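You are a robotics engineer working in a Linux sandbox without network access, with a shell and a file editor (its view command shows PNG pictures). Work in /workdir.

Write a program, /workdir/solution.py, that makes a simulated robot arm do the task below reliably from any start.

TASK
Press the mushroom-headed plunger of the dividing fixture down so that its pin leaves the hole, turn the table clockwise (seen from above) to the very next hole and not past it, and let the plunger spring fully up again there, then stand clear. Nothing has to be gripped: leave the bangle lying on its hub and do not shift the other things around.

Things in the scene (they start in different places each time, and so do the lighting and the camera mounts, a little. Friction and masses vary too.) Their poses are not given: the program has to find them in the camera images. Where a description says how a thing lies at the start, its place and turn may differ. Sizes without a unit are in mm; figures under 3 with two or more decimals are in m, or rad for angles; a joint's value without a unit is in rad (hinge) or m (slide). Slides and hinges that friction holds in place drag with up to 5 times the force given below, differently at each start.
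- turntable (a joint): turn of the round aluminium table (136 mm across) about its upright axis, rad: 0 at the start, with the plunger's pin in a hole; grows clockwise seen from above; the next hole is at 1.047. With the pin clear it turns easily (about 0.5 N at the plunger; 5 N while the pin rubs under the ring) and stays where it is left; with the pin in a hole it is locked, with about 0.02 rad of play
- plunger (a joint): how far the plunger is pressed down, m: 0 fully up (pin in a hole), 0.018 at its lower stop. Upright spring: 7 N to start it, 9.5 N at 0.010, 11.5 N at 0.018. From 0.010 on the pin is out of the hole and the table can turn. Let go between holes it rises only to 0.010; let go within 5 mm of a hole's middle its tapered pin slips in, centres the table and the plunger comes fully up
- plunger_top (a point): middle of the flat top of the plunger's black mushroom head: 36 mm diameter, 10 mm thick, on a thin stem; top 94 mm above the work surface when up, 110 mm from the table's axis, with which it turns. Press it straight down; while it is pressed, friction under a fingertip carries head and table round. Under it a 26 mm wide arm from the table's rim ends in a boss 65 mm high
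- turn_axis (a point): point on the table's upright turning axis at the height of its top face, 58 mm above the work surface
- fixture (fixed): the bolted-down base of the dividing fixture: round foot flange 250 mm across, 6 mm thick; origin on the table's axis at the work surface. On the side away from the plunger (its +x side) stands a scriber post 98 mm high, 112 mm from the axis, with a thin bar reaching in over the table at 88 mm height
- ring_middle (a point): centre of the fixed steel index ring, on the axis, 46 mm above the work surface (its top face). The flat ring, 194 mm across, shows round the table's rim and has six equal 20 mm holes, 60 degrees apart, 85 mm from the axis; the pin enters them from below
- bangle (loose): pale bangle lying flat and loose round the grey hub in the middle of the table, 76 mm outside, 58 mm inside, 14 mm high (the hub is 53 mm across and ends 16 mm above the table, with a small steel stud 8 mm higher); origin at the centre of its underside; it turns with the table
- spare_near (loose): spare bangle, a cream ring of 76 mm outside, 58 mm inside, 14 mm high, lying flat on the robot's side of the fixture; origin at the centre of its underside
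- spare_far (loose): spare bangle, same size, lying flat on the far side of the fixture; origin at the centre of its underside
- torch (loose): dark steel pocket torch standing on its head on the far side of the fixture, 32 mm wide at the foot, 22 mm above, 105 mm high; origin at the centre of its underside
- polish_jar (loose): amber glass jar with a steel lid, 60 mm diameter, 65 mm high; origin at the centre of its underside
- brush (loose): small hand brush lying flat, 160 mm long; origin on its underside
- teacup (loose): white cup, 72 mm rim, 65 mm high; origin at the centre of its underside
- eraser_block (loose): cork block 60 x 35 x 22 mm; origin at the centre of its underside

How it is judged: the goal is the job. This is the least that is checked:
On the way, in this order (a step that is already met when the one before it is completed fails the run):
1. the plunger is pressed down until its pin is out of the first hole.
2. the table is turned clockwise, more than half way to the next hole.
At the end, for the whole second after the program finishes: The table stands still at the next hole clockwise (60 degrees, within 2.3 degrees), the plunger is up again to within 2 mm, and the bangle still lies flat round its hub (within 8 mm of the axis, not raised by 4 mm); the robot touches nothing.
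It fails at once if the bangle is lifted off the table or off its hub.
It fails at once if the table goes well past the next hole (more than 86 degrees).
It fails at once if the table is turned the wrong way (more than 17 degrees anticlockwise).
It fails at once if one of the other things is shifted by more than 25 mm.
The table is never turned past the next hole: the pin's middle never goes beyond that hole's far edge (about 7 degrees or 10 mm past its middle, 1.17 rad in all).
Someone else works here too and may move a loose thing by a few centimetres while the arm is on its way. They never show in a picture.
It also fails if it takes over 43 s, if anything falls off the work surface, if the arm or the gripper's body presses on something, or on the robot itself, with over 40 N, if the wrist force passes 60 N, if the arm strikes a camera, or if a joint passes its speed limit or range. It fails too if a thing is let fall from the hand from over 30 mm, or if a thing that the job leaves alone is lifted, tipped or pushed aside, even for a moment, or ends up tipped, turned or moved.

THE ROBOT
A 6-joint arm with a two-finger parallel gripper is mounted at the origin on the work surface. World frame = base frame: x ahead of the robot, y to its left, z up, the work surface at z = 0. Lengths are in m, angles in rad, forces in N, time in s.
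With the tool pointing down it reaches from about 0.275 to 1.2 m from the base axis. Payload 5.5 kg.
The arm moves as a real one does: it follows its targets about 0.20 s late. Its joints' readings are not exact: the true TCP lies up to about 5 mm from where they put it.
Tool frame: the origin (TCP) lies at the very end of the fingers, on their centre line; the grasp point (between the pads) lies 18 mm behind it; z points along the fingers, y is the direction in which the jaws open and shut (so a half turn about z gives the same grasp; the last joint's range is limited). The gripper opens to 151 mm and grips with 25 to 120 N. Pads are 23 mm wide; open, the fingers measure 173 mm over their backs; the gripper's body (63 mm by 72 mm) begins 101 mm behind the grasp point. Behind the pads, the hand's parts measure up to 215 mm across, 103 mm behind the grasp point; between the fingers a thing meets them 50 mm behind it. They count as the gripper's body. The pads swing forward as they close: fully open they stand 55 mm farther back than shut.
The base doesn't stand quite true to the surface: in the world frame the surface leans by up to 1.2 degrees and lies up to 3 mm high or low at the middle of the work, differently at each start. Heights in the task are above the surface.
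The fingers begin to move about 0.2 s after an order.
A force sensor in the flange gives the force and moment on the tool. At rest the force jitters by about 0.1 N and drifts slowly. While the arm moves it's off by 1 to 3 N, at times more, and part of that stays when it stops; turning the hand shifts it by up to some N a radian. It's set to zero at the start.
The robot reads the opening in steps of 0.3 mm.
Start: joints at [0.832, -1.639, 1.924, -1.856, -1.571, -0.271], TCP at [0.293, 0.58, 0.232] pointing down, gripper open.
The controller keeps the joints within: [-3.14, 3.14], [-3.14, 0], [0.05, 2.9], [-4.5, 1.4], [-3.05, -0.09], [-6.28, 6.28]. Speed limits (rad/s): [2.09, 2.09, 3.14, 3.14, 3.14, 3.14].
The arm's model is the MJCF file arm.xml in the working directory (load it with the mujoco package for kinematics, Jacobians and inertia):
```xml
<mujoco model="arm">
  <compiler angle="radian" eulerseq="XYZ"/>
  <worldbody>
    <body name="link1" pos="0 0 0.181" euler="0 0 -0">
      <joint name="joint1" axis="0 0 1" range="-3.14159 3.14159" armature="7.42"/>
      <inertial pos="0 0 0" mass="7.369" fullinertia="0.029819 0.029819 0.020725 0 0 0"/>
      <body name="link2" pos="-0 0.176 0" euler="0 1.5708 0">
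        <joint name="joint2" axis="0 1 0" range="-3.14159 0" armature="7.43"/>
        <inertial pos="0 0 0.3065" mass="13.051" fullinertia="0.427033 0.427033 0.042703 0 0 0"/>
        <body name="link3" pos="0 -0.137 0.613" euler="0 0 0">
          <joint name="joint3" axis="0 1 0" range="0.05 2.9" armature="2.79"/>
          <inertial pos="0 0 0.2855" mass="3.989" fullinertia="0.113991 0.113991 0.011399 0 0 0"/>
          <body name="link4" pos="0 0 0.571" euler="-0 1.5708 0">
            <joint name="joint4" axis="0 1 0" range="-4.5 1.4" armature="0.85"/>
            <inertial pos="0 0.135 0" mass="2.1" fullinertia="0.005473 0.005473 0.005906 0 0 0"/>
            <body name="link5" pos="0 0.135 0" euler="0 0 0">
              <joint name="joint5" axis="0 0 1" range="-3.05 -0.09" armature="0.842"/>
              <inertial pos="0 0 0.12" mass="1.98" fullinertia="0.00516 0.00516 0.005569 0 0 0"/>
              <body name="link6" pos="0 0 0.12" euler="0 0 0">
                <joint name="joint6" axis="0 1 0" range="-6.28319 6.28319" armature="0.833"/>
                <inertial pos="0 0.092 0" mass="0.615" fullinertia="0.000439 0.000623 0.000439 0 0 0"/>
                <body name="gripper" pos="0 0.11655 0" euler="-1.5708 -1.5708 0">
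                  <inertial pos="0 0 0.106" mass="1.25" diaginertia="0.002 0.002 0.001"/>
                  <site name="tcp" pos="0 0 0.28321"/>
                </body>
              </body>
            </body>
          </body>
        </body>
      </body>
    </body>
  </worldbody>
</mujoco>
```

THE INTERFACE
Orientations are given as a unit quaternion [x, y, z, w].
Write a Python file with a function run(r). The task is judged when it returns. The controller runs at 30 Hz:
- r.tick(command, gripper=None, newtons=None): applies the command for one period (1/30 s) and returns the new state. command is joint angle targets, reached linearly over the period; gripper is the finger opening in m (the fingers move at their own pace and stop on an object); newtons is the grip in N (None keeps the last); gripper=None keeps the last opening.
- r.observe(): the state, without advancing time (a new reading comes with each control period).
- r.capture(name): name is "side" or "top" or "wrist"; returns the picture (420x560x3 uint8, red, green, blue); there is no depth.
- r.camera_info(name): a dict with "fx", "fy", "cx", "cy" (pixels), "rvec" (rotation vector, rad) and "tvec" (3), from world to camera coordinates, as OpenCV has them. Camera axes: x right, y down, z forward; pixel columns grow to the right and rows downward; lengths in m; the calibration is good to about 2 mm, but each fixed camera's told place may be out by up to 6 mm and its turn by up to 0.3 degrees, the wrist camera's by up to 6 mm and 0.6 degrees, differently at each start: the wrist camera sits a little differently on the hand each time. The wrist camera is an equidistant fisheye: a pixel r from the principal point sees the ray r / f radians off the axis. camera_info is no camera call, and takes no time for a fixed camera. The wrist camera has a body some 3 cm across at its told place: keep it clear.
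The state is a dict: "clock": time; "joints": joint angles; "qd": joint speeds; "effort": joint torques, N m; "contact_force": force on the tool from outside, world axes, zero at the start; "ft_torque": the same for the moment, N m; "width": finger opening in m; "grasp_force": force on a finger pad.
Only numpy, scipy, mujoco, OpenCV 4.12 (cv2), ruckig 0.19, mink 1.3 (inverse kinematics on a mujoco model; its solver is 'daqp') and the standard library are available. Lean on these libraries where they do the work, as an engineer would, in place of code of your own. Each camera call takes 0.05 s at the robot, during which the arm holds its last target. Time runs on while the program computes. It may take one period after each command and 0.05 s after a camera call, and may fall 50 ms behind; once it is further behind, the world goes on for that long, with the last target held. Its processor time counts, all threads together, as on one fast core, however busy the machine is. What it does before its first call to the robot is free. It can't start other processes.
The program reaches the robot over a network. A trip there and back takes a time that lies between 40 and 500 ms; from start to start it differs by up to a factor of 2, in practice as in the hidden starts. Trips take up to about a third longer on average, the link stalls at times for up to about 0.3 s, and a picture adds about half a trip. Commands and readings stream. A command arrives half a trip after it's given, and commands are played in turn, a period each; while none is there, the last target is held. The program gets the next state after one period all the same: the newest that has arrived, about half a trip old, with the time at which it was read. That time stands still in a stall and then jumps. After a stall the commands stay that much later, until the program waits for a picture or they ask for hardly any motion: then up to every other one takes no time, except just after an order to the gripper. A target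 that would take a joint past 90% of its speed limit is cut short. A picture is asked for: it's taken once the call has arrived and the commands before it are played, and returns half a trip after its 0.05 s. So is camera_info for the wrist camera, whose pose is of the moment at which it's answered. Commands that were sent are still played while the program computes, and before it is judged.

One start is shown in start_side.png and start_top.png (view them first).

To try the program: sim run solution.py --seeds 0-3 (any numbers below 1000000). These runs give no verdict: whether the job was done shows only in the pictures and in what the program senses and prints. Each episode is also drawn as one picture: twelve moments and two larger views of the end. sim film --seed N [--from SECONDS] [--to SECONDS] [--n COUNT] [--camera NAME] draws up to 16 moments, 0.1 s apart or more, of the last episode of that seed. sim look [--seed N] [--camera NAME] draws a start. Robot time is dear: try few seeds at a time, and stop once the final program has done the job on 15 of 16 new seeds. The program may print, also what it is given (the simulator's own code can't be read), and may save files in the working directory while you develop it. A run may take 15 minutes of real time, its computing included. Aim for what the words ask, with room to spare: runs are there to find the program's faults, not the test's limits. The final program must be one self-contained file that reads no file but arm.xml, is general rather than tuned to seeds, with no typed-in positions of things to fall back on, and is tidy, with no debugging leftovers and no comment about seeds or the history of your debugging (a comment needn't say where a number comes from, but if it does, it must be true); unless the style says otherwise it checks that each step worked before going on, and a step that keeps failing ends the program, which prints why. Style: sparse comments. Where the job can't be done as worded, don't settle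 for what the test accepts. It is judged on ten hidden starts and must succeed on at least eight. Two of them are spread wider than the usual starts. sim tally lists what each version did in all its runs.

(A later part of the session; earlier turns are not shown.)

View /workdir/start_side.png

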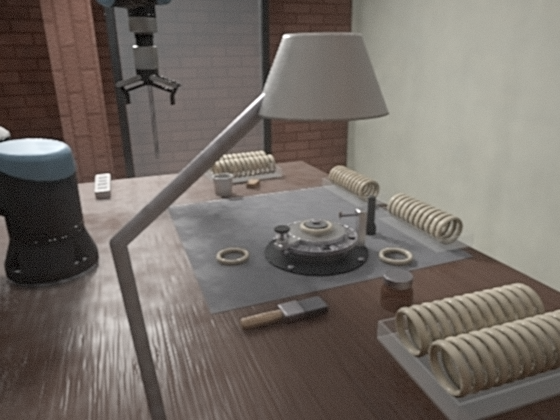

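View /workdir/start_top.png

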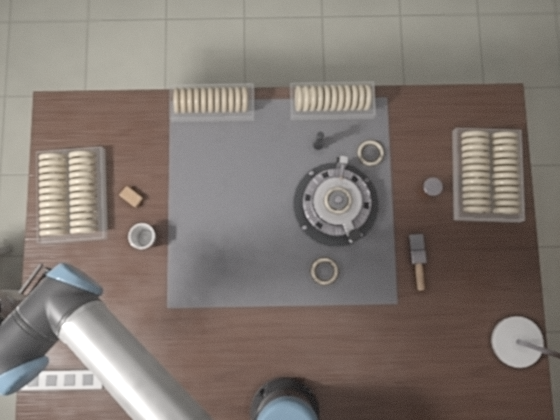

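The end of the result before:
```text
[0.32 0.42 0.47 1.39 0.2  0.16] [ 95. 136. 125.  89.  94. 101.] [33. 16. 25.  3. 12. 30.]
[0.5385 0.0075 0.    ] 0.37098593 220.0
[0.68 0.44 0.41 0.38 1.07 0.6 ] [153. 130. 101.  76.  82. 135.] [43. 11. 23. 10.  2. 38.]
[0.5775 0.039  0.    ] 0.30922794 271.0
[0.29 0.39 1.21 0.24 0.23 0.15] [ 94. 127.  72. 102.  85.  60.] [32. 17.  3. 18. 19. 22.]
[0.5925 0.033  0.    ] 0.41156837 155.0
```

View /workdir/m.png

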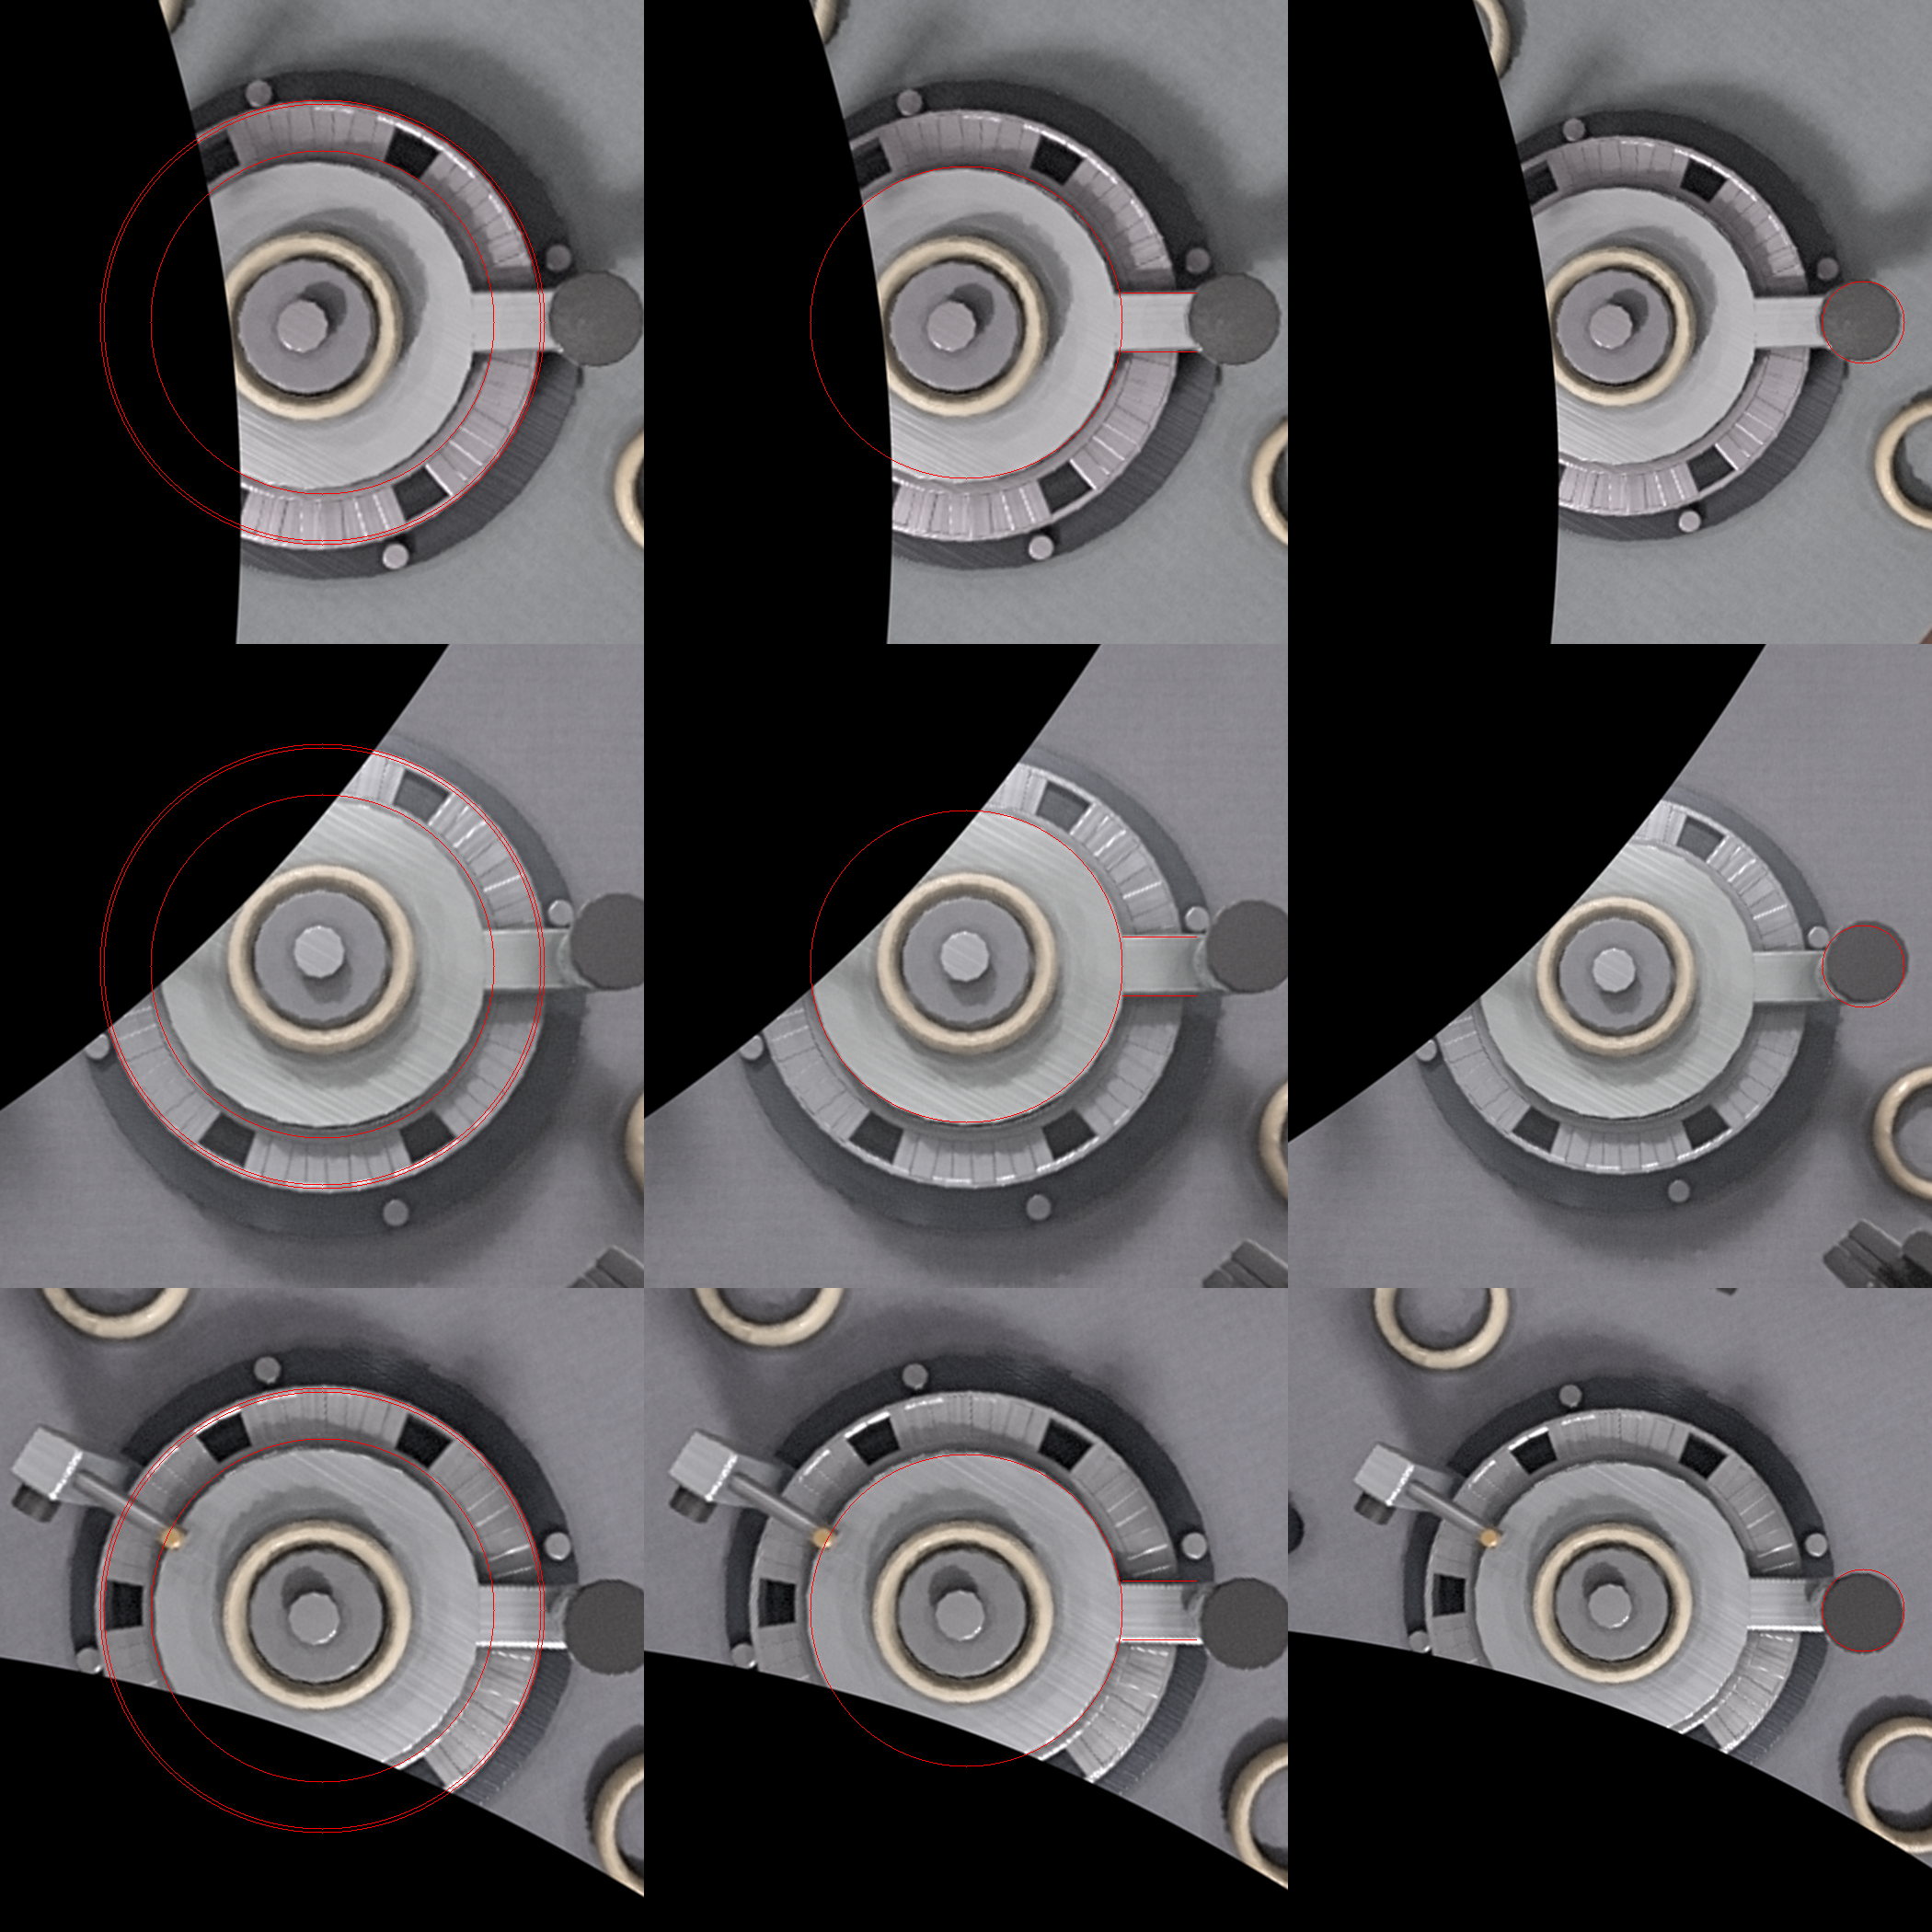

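```bash
cd /workdir; cat > solution.py <<'E'
"""Index the dividing fixture one hole clockwise with the tip of the shut gripper."""
from dataclasses import dataclass, replace

import cv2
import mink
import mujoco
import numpy as np
from ruckig import InputParameter, Ruckig, Trajectory
from scipy import ndimage, optimize
from scipy.spatial.transform import Rotation

cv2.setNumThreads(1)

DT = 1 / 30
UP = np.array([0.0, 0.0, 1.0])

PITCH = np.pi / 3
HEAD_ORBIT, HEAD_RADIUS, HEAD_Z, HEAD_THICKNESS = 0.110, 0.018, 0.094, 0.010
HOLE_ORBIT, HOLE_HALF_WIDTH = 0.085, 0.010
RING_RADIUS, RING_Z = 0.097, 0.046
TABLE_RADIUS, TABLE_Z, ARM_HALF_WIDTH = 0.068, 0.058, 0.013
FLANGE_Z = 0.006

FINGER_ROW = 205  # the hand hides the wrist picture from here down
HOVER = 0.015
PRESS_DEPTH = 0.0145
PRESS_SPEED = 0.010
TOUCH_FORCE = 3.5
HELD_FORCE = 6.5
FORCE_LIMIT = 28.0
STOP_SHORT = np.radians(8)
AIM_TOLERANCE = np.radians(0.7)
SEATED_TOLERANCE = np.radians(2.0)
LAST_TRY_CLOCK = 30.0


class StepFailed(Exception):
    pass


def unit(angle):
    angle = np.asarray(angle, float)
    return np.stack([np.cos(angle), np.sin(angle), np.zeros_like(angle)], -1)


def circle(radius, z, angles):
    return radius * unit(angles) + z * UP


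def wrap(angle):
    return (angle + np.pi) % (2 * np.pi) - np.pi


@dataclass
class View:
    light: np.ndarray
    rotation: np.ndarray
    shift: np.ndarray
    focal: np.ndarray
    principal: np.ndarray
    fisheye: bool

    @classmethod
    def take(cls, r, name):
        grey = cv2.cvtColor(r.capture(name), cv2.COLOR_RGB2GRAY)
        info = r.camera_info(name)
        return cls(np.log(grey.astype(np.float32) + 20), Rotation.from_rotvec(info["rvec"]).as_matrix(),
                   np.asarray(info["tvec"], float), np.array([info["fx"], info["fy"]]),
                   np.array([info["cx"], info["cy"]]), name == "wrist")

    @property
    def eye(self):
        return -self.rotation.T @ self.shift

    def remounted(self, mount):
        turn = Rotation.from_rotvec(mount[3:]).as_matrix()
        return replace(self, rotation=turn @ self.rotation, shift=turn @ self.shift + mount[:3])

    def project(self, points):
        p = points @ self.rotation.T + self.shift
        if self.fisheye:
            rho = np.maximum(np.hypot(p[..., 0], p[..., 1]), 1e-9)
            scale = np.arctan2(rho, p[..., 2]) / rho
        else:
            scale = 1 / p[..., 2]
        return p[..., :2] * scale[..., None] * self.focal + self.principal

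    def at(self, pixels):
        return ndimage.map_coordinates(self.light, [pixels[..., 1], pixels[..., 0]], order=1, mode="nearest")

    def sample(self, points):
        return self.at(self.project(points))

    def shows(self, pixels):
        return np.all((pixels > 4) & (pixels < [self.light.shape[1] - 5, FINGER_ROW]), -1)


@dataclass
class Fixture:
    origin: np.ndarray
    lean: np.ndarray
    first_hole: float  # bearing from the axis, anticlockwise
    turn: float = 0.0  # clockwise from the first hole
    depth: float = 0.0

    def to_world(self, points):
        return self.origin + points @ Rotation.from_rotvec([*self.lean, 0]).as_matrix().T

    def hand_pose(self, turn, z, radius=HEAD_ORBIT):
        """TCP position and yaw at a table turn, with the wrist camera towards the axis."""
        bearing = self.first_hole - turn
        return np.append(self.to_world(circle(radius, z, bearing)), bearing - np.pi)

    def outline(self):
        """Edge points and their normals from light to dark, both in the world, and part names."""
        bearing = self.first_hole - self.turn
        along, across = unit(bearing), unit(bearing + np.pi / 2)
        rim = bearing + np.radians(np.arange(20, 341, 5))
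        parts = [("ring", circle(RING_RADIUS, RING_Z, rim), unit(rim)),
                 ("table", circle(TABLE_RADIUS, TABLE_Z, rim), unit(rim))]
        for side in (-1, 1):
            walls = self.first_hole + np.arange(6) * PITCH + side * HOLE_HALF_WIDTH / HOLE_ORBIT
            for radius in np.linspace(0.080, 0.091, 5):
                parts.append(("hole", circle(radius, RING_Z, walls), unit(walls - side * np.pi / 2)))
            flank = np.outer(np.linspace(0.071, 0.088, 10), along) + side * ARM_HALF_WIDTH * across
            parts.append(("arm", flank + TABLE_Z * UP, np.tile(side * across, (10, 1))))
        around = bearing + np.radians(np.arange(0, 360, 8))
        head = HEAD_ORBIT * along + circle(HEAD_RADIUS, HEAD_Z - self.depth, around)
        parts.append(("head", head, -unit(around)))
        names = np.concatenate([[name] * len(points) for name, points, _ in parts])
        return (self.to_world(np.vstack([part[1] for part in parts])),
                np.vstack([part[2] for part in parts]), names)

    def silhouette(self, view):
        points, normals, names = self.outline()
        # The head's near side shows below its top face.
        near = (names == "head") & (np.sum((points - view.eye) * normals, 1) > 0)
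        points[near] -= HEAD_THICKNESS * UP
        return points, normals, names


@dataclass
class Edges:
    view: View
    index: np.ndarray
    pixels: np.ndarray
    normals: np.ndarray
    names: np.ndarray

    def errors(self, fixture, mount):
        view = self.view.remounted(mount)
        points = fixture.silhouette(view)[0][self.index]
        return np.sum((view.project(points) - self.pixels) * self.normals, 1)


def find_flange(view):
    """The fixture is a dark annulus that is lighter both inside and outside."""
    step = 0.003
    x, y = np.meshgrid(np.arange(0.2, 1.1, step), np.arange(-0.55, 0.55, step), indexing="ij")
    plan = view.sample(np.stack([x, y, np.full_like(x, FLANGE_Z)], -1))
    offsets = np.arange(-48, 49) * step
    rho = np.hypot(*np.meshgrid(offsets, offsets))

    def band(inner, outer):
        mask = ((rho >= inner) & (rho < outer)).astype(np.float32)
        return cv2.filter2D(plan, -1, mask / mask.sum())

    score = np.minimum(band(0.128, 0.142), band(0.0, 0.090)) - band(0.108, 0.122)
    best = np.unravel_index(score.argmax(), score.shape)
    if score[best] < 0.05:
        raise StepFailed("the fixture does not show in the top picture")
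    return np.array([x[best], y[best], 0.0])


def find_ring(view, guess, reach):
    angles = np.linspace(0, 2 * np.pi, 72, endpoint=False)
    angles = angles[view.shows(view.project(guess + circle(RING_RADIUS, RING_Z, angles)))]
    offsets = np.arange(-reach, reach, 0.0015)
    origins = guess + np.stack(np.meshgrid(offsets, offsets, [0.0]), -1).reshape(-1, 1, 3)
    inside, outside = (view.sample(origins + circle(RING_RADIUS + d, RING_Z, angles)) for d in (-0.003, 0.003))
    return origins[np.clip(inside - outside, -0.5, 0.5).sum(1).argmax(), 0]


def find_first_hole(view, origin):
    """Of the six dark holes, the one that the light arm covers and the plain head stands beside."""
    angles = np.radians(np.arange(360.0))
    band = np.mean([view.sample(origin + circle(HOLE_ORBIT + d, RING_Z, angles)) for d in (-0.003, 0, 0.003)], 0)
    band = ndimage.uniform_filter1d(band, 11, mode="wrap")
    holes = slice(band.reshape(6, 60).mean(0).argmin(), None, 60)
    spots = np.vstack([circle(radius, HEAD_Z, angles[::30]) for radius in (0.005, 0.012)])
    heads = view.sample(origin + HEAD_ORBIT * unit(angles[holes])[:, None] + spots)
    return angles[holes][np.argmax(band[holes] - 2 * heads.std(1))]


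def find_turn(view, fixture):
    """The turn, within a pitch or so, at which the arm's and the head's edges show best."""
    def contrast(turn):
        points, normals, names = replace(fixture, turn=turn).silhouette(view)
        moving = np.isin(names, ("arm", "head")) & view.shows(view.project(points))
        step = view.sample(points - 0.002 * normals) - view.sample(points + 0.002 * normals)
        return np.clip(step[moving], -0.25, 0.25).sum()

    return max(np.radians(np.arange(-6, 72, 0.75)), key=contrast)


def find_edges(view, mount, fixture, reach):
    seen = view.remounted(mount)
    points, normals, names = fixture.silhouette(seen)
    pixels = seen.project(points)
    across = seen.project(points + 0.001 * normals) - pixels
    across /= np.linalg.norm(across, axis=1, keepdims=True)
    offsets = np.arange(-reach, reach + 0.01, 0.25)
    line = pixels[:, None] + offsets[:, None] * across[:, None]
    fall = seen.at(line - across[:, None]) - seen.at(line + across[:, None])
    best = fall.argmax(1)
    found = pixels + offsets[best, None] * across
    bearing = np.arctan2(*(points - fixture.origin).T[1::-1])
    covered = (names == "hole") & (abs(wrap(bearing - fixture.first_hole + fixture.turn)) < np.radians(16))
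    good = (fall.max(1) > 0.06) & (best > 0) & (best < len(offsets) - 1) & seen.shows(found) & ~covered
    return Edges(view, np.flatnonzero(good), found[good], across[good], names[good])


def fit_view(view, mount, fixture):
    """Fit the fixture to one picture; returns the fit and the edges that agree with it."""
    def varied(x):
        return replace(fixture, origin=fixture.origin + x[:3], first_hole=fixture.first_hole + x[3],
                       turn=fixture.turn + x[4], depth=fixture.depth + x[5])

    spread = np.array([0.01, 0.01, 0.01, 0.05, 0.05, 0.003])
    x = np.zeros(6)
    for reach in (6, 4, 2.5):
        edges = find_edges(view, mount, varied(x), reach)
        x = optimize.least_squares(lambda x: np.append(edges.errors(varied(x), mount), 0.3 * x / spread), x,
                                   x_scale=spread, loss="soft_l1", f_scale=0.5, max_nfev=8).x
    agreeing = edges.names[abs(edges.errors(varied(x), mount)) < 1.2]
    for parts, least in ((("ring", "table"), 35), (("hole",), 8), (("arm", "head"), 10)):
        if np.isin(agreeing, parts).sum() < least:
            raise StepFailed(f"too few {' or '.join(parts)} edges in the wrist picture")
    return varied(x), edges


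def fit_views(all_edges, fixture):
    """Fit the fixture and the wrist camera's mounting error to pictures from several sides."""
    def varied(x):
        return replace(fixture, origin=fixture.origin + x[:3], lean=x[3:5],
                       first_hole=fixture.first_hole + x[5], turn=x[6], depth=0.0)

    def errors(x):
        return np.concatenate([edges.errors(varied(x), x[7:]) for edges in all_edges] + [x / spread])

    spread = np.array([0.02, 0.02, 0.02, 0.008, 0.008, 0.1, 0.02] + [0.003] * 3 + [0.005] * 3)
    x = optimize.least_squares(errors, np.zeros(13), x_scale=spread, loss="soft_l1", f_scale=0.7, max_nfev=25).x
    if np.median(abs(errors(x))) > 1.0:
        raise StepFailed("the wrist pictures disagree about where the fixture is")
    return varied(x), x[7:]


class Arm:
    """Moves the shut gripper, pointing down; a pose is x, y, z and yaw."""

    def __init__(self, r):
        model = mujoco.MjModel.from_xml_path("arm.xml")
        self.r = r
        self.target = mink.Configuration(model)
        self.reading = mink.Configuration(model)
        self.task = mink.FrameTask("tcp", "site", 1.0, 1.0)
        self.state = r.observe()
        self.target.update(np.array(self.state["joints"]))
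        self.pose = self.measured_pose()
        self.force_zero = 0.0

    def measured_pose(self):
        self.reading.update(np.array(self.state["joints"]))
        frame = self.reading.get_transform_frame_to_world("tcp", "site").as_matrix()
        return np.append(frame[:3, 3], np.arctan2(frame[1, 0], frame[0, 0]))

    @property
    def push(self):
        return self.state["contact_force"][2] - self.force_zero

    def step(self, pose):
        axes = np.column_stack([unit(pose[3]), unit(pose[3] - np.pi / 2), -UP])
        self.task.set_target(mink.SE3.from_rotation_and_translation(mink.SO3.from_matrix(axes), pose[:3]))
        for _ in range(2):
            self.target.integrate_inplace(mink.solve_ik(self.target, [self.task], DT, "daqp", 1e-9), DT)
        rising = pose[2] > self.pose[2] and np.allclose(pose[:2], self.pose[:2])
        self.pose = pose
        self.state = self.r.tick(self.target.q, gripper=0.0, newtons=60)
        force = np.linalg.norm(self.state["contact_force"])
        if force > FORCE_LIMIT and not rising:
            raise StepFailed(f"the hand met {force:.0f} N")

    def follow(self, path, length, speed):
        """Run through path(0..1), which is about `length` long, and come to rest."""
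        plan = InputParameter(1)
        plan.target_position = [length]
        plan.max_velocity, plan.max_acceleration, plan.max_jerk = [speed], [2.5 * speed], [15 * speed]
        trajectory = Trajectory(1)
        Ruckig(1).calculate(plan, trajectory)
        for t in np.arange(0, trajectory.duration, DT) + DT:
            self.step(path(trajectory.at_time(min(t, trajectory.duration))[0][0] / length))

    def move(self, goal, speed=0.3):
        start = self.pose
        length = max(np.linalg.norm((goal - start)[:3]), 0.25 * abs(goal[3] - start[3]))
        self.follow(lambda s: start + s * (goal - start), length, speed)

    def move_to_height(self, z, speed):
        self.move(np.array([*self.pose[:2], z, self.pose[3]]), speed)

    def settle(self):
        calm = 0
        for _ in range(75):
            self.step(self.pose)
            arrived = abs(self.state["joints"] - self.target.q).max() < 0.002
            calm = calm + 1 if arrived and abs(self.state["qd"]).max() < 0.01 else 0
            if calm == 3:
                return
        raise StepFailed("the arm does not come to rest at its target")

    def mean_push(self):
        readings = []
        for _ in range(4):
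            self.step(self.pose)
            readings.append(self.push)
        return np.mean(readings)

    def look(self):
        self.settle()
        return View.take(self.r, "wrist")


class Indexer:
    def __init__(self, r):
        self.arm = Arm(r)
        self.fixture = None
        self.mount = np.zeros(6)
        self.head_z = None  # hand height over the fixture at which the tip meets the raised head

    def view_pose(self, turn):
        return self.fixture.hand_pose(turn, HEAD_Z + 0.05, radius=0.135)

    def survey(self, yaw):
        arm = self.arm
        origin = find_flange(View.take(arm.r, "top"))
        arm.move(np.append(origin - 0.10 * unit(yaw) + 0.24 * UP, yaw))
        view = arm.look()
        origin = find_ring(view, origin, 0.035)
        guess = Fixture(origin, np.zeros(2), find_first_hole(view, origin))
        self.fixture, edges = fit_view(view, np.zeros(6), guess)
        all_edges = [edges]
        for turn in (1.25 * PITCH, 0.0):
            arm.move(self.view_pose(turn))
            view = arm.look()
            guess = replace(self.fixture, origin=find_ring(view, self.fixture.origin, 0.025), depth=0.0)
            all_edges.append(fit_view(view, np.zeros(6), guess)[1])
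        self.fixture, self.mount = fit_views(all_edges, self.fixture)

    def locate(self):
        for yaw in (0.0, 0.6):
            try:
                return self.survey(yaw)
            except StepFailed as failure:
                print(f"survey: {failure}")
                self.arm.move_to_height(0.24, 0.2)
                self.arm.move(self.home)
        raise StepFailed("the fixture could not be located")

    def measure(self, depth):
        view = self.arm.look()
        guess = replace(self.fixture, depth=depth)
        guess.turn = find_turn(view.remounted(self.mount), guess)
        return fit_view(view, self.mount, guess)[0]

    def feel_head(self, turn):
        """Creep down until the spring has pushed back for the whole press depth."""
        arm = self.arm
        z, touch = HEAD_Z + HOVER, None
        while touch is None or z > touch - PRESS_DEPTH:
            z -= PRESS_SPEED * DT
            arm.step(self.fixture.hand_pose(turn, z))
            reached = z + arm.measured_pose()[2] - arm.pose[2]
            if arm.push < TOUCH_FORCE:
                touch = None
                if reached < HEAD_Z - 0.012:
                    raise StepFailed("the fingertip did not meet the plunger")
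            elif touch is None:
                touch = reached
        self.head_z = touch

    def press(self, turn):
        arm = self.arm
        arm.move(self.fixture.hand_pose(turn, (self.head_z or HEAD_Z) + HOVER), 0.12)
        arm.settle()
        arm.force_zero += arm.mean_push()
        if self.head_z is None:
            self.feel_head(turn)
        else:
            arm.move(self.fixture.hand_pose(turn, self.head_z - PRESS_DEPTH), 2 * PRESS_SPEED)
        arm.settle()
        push = arm.mean_push()
        print(f"pressed with {push:.1f} N")
        if push < HELD_FORCE:
            raise StepFailed("the plunger is not held down")

    def sweep(self, start, end):
        z = self.head_z - PRESS_DEPTH
        self.arm.follow(lambda s: self.fixture.hand_pose(start + s * (end - start), z),
                        HEAD_ORBIT * abs(end - start), 0.05)

    def carry(self, turn):
        """Turn the pressed table to the next hole, finishing by what the camera shows is left."""
        hand, move = turn, max(PITCH - STOP_SHORT - turn, 0.0)
        for _ in range(4):
            self.sweep(hand, hand + move)
            hand += move
            turn = self.measure(PRESS_DEPTH).turn
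            print(f"hand at {np.degrees(hand):.1f} deg, table at {np.degrees(turn):.1f} deg")
            move = PITCH - turn
            if abs(move) < AIM_TOLERANCE or abs(hand - turn) > STOP_SHORT:
                return

    def release(self):
        """Let the plunger rise and stand clear; True if it pushed on the tip to the top of its travel."""
        arm = self.arm
        top = arm.pose[2] + PRESS_DEPTH
        arm.move_to_height(top - 0.003, 1.5 * PRESS_SPEED)
        arm.settle()
        push = arm.mean_push()
        arm.move_to_height(top + HOVER, 0.04)
        print(f"near the top the plunger pushes with {push:.1f} N")
        return push > TOUCH_FORCE

    def index(self):
        self.locate()
        turn = self.fixture.turn
        while self.arm.state["clock"] < LAST_TRY_CLOCK:
            self.press(turn)
            self.carry(turn)
            risen = self.release()
            self.arm.move(self.view_pose(PITCH), 0.15)
            seen = self.measure(0.0 if risen else 0.010)
            turn = seen.turn
            print(f"let go: table at {np.degrees(turn):.1f} deg, head down {1000 * seen.depth:.1f} mm")
            if risen and abs(turn - PITCH) < SEATED_TOLERANCE:
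                return
        raise StepFailed("the pin is not in the next hole and there is no time for another try")

    def stand_clear(self):
        self.arm.move_to_height(max(self.arm.pose[2], 0.18), 0.08)
        self.arm.settle()


def run(r):
    indexer = Indexer(r)
    try:
        indexer.index()
        print("done: the pin is in the next hole")
    except StepFailed as failure:
        print(f"stopped: {failure}")
    indexer.stand_clear()
E
cat > t2.py <<'E'
from solution import *
import pickle,glob,time
np.set_printoptions(precision=2,suppress=True,linewidth=150)
class R:
    def __init__(s,w): s.w=w
    def capture(s,n): return s.w[0]
    def camera_info(s,n): return s.w[1]
rows=[]
for f in sorted(glob.glob('d/v_*')):
    D=pickle.load(open(f,'rb'))
    V=[View.take(R(w),'wrist') for w in D['w']]
    t=time.time()
    o=find_ring(V[0],find_flange(View.take(R(D['top']),'top')),.035)
    F,e=fit_view(V[0],np.zeros(6),Fixture(o,np.zeros(2),find_first_hole(V[0],o))); E=[e]
    print('t',time.time()-t)
    print(F.origin*1e3,np.degrees([F.first_hole,F.turn]),F.depth*1e3)
    for v in V[1:]:
        G,e=fit_view(v,np.zeros(6),replace(F,origin=find_ring(v,F.origin,.025),depth=0)); E.append(e)
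        print(G.origin*1e3,np.degrees([G.first_hole,G.turn]),G.depth*1e3)
    for sub in ([0,1,2],[0,2,3],[0,1,3],[0,1,2,3]):
        t=time.time()
        G,m=fit_views([E[i] for i in sub],F)
        print(sub,G.origin*1e3,np.degrees([*G.lean,G.first_hole,G.turn]),m[:3]*1e3,np.degrees(m[3:]),round(time.time()-t,2))
    row=[]
    for e,w in zip(E,D['w']):
        er=e.errors(G,m); print({str(n):(int((e.names==n).sum()),round(float(np.median(er[e.names==n])),2),round(float(er[e.names==n].std()),2)) for n in np.unique(e.names)}, np.degrees(find_turn(e.view.remounted(m),G)))
        im=cv2.resize(w[0][...,::-1],None,fx=2,fy=2)
        for p,x in zip(e.pixels,er): cv2.circle(im,tuple(np.round(p*2+.5).astype(int)),1,(0,255,0) if abs(x)<1 else (0,0,255),-1)
        row.append(im[:420,300:900])
    rows.append(np.hstack(row))
cv2.imwrite('m.png',np.vstack(rows))
E
python t2.py
```

View /workdir/m.png

```text
t 0.0869746208190918
[538.28   7.     1.6 ] [221.35   0.08] -0.7866352222910608
[540.39   7.97   1.2 ] [221.39   0.3 ] -0.06894558799126008
[538.52   6.96   1.73] [221.38   0.08] 0.2211632067566354
[538.03   5.64   1.22] [221.35   0.09] -0.29072156377376157
[0, 1, 2] [541.42   6.22   1.86] [  1.16  -1.06 221.39   0.12] [-0.94  0.59  0.21] [-0.27 -0.08 -0.06] 0.11
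[0, 2, 3] [540.39   6.43   1.86] [  0.93  -0.94 221.39   0.09] [-0.9  -0.33 -0.13] [-0.27 -0.04 -0.01] 0.13
[0, 1, 3] [541.14   6.64   1.77] [  1.23  -1.24 221.18   0.07] [-2.11 -0.4  -0.15] [-0.37  0.2  -0.12] 0.11
[0, 1, 2, 3] [541.04   6.51   1.88] [  1.16  -1.14 221.26   0.1 ] [-1.64 -0.48 -0.19] [-0.38  0.1  -0.1 ] 0.15
{'arm': (20, 0.91, 0.22), 'head': (37, -0.07, 0.79), 'hole': (38, -0.2, 0.37), 'ring': (48, -0.2, 0.27), 'table': (60, 0.26, 0.32)} -0.7500000000000001
{'arm': (20, 1.15, 0.42), 'head': (34, -0.17, 0.89), 'hole': (30, -0.28, 0.5), 'ring': (39, -0.31, 0.39), 'table': (41, 0.23, 0.33)} 0.0
{'arm': (20, 0.95, 0.37), 'head': (39, -0.0, 0.86), 'hole': (30, -0.29, 0.42), 'ring': (39, -0.22, 0.41), 'table': (41, 0.07, 0.31)} -0.7500000000000001
{'arm': (20, 0.77, 0.45), 'head': (30, -0.35, 0.53), 'hole': (25, -0.34, 0.4), 'ring': (38, -0.21, 0.28), 'table': (40, 0.4, 0.44)} -0.7500000000000001
t 0.08602356910705566
[577.65  37.59   1.64] [271.84  -0.56] -0.018027209755200828
Traceback (most recent call last):
  File "/workdir/t2.py", line 18, in <module>
    G,e=fit_view(v,np.zeros(6),replace(F,origin=find_ring(v,F.origin,.025),depth=0)); E.append(e)
        ~~~~~~~~^^^^^^^^^^^^^^^^^^^^^^^^^^^^^^^^^^^^^^^^^^^^^^^^^^^^^^^^^^^^^^^^^^^^
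  File "/workdir/solution.py", line 238, in fit_view
    raise StepFailed(f"too few {' or '.join(parts)} edges in the wrist picture")
solution.StepFailed: too few arm or head edges in the wrist picture
```

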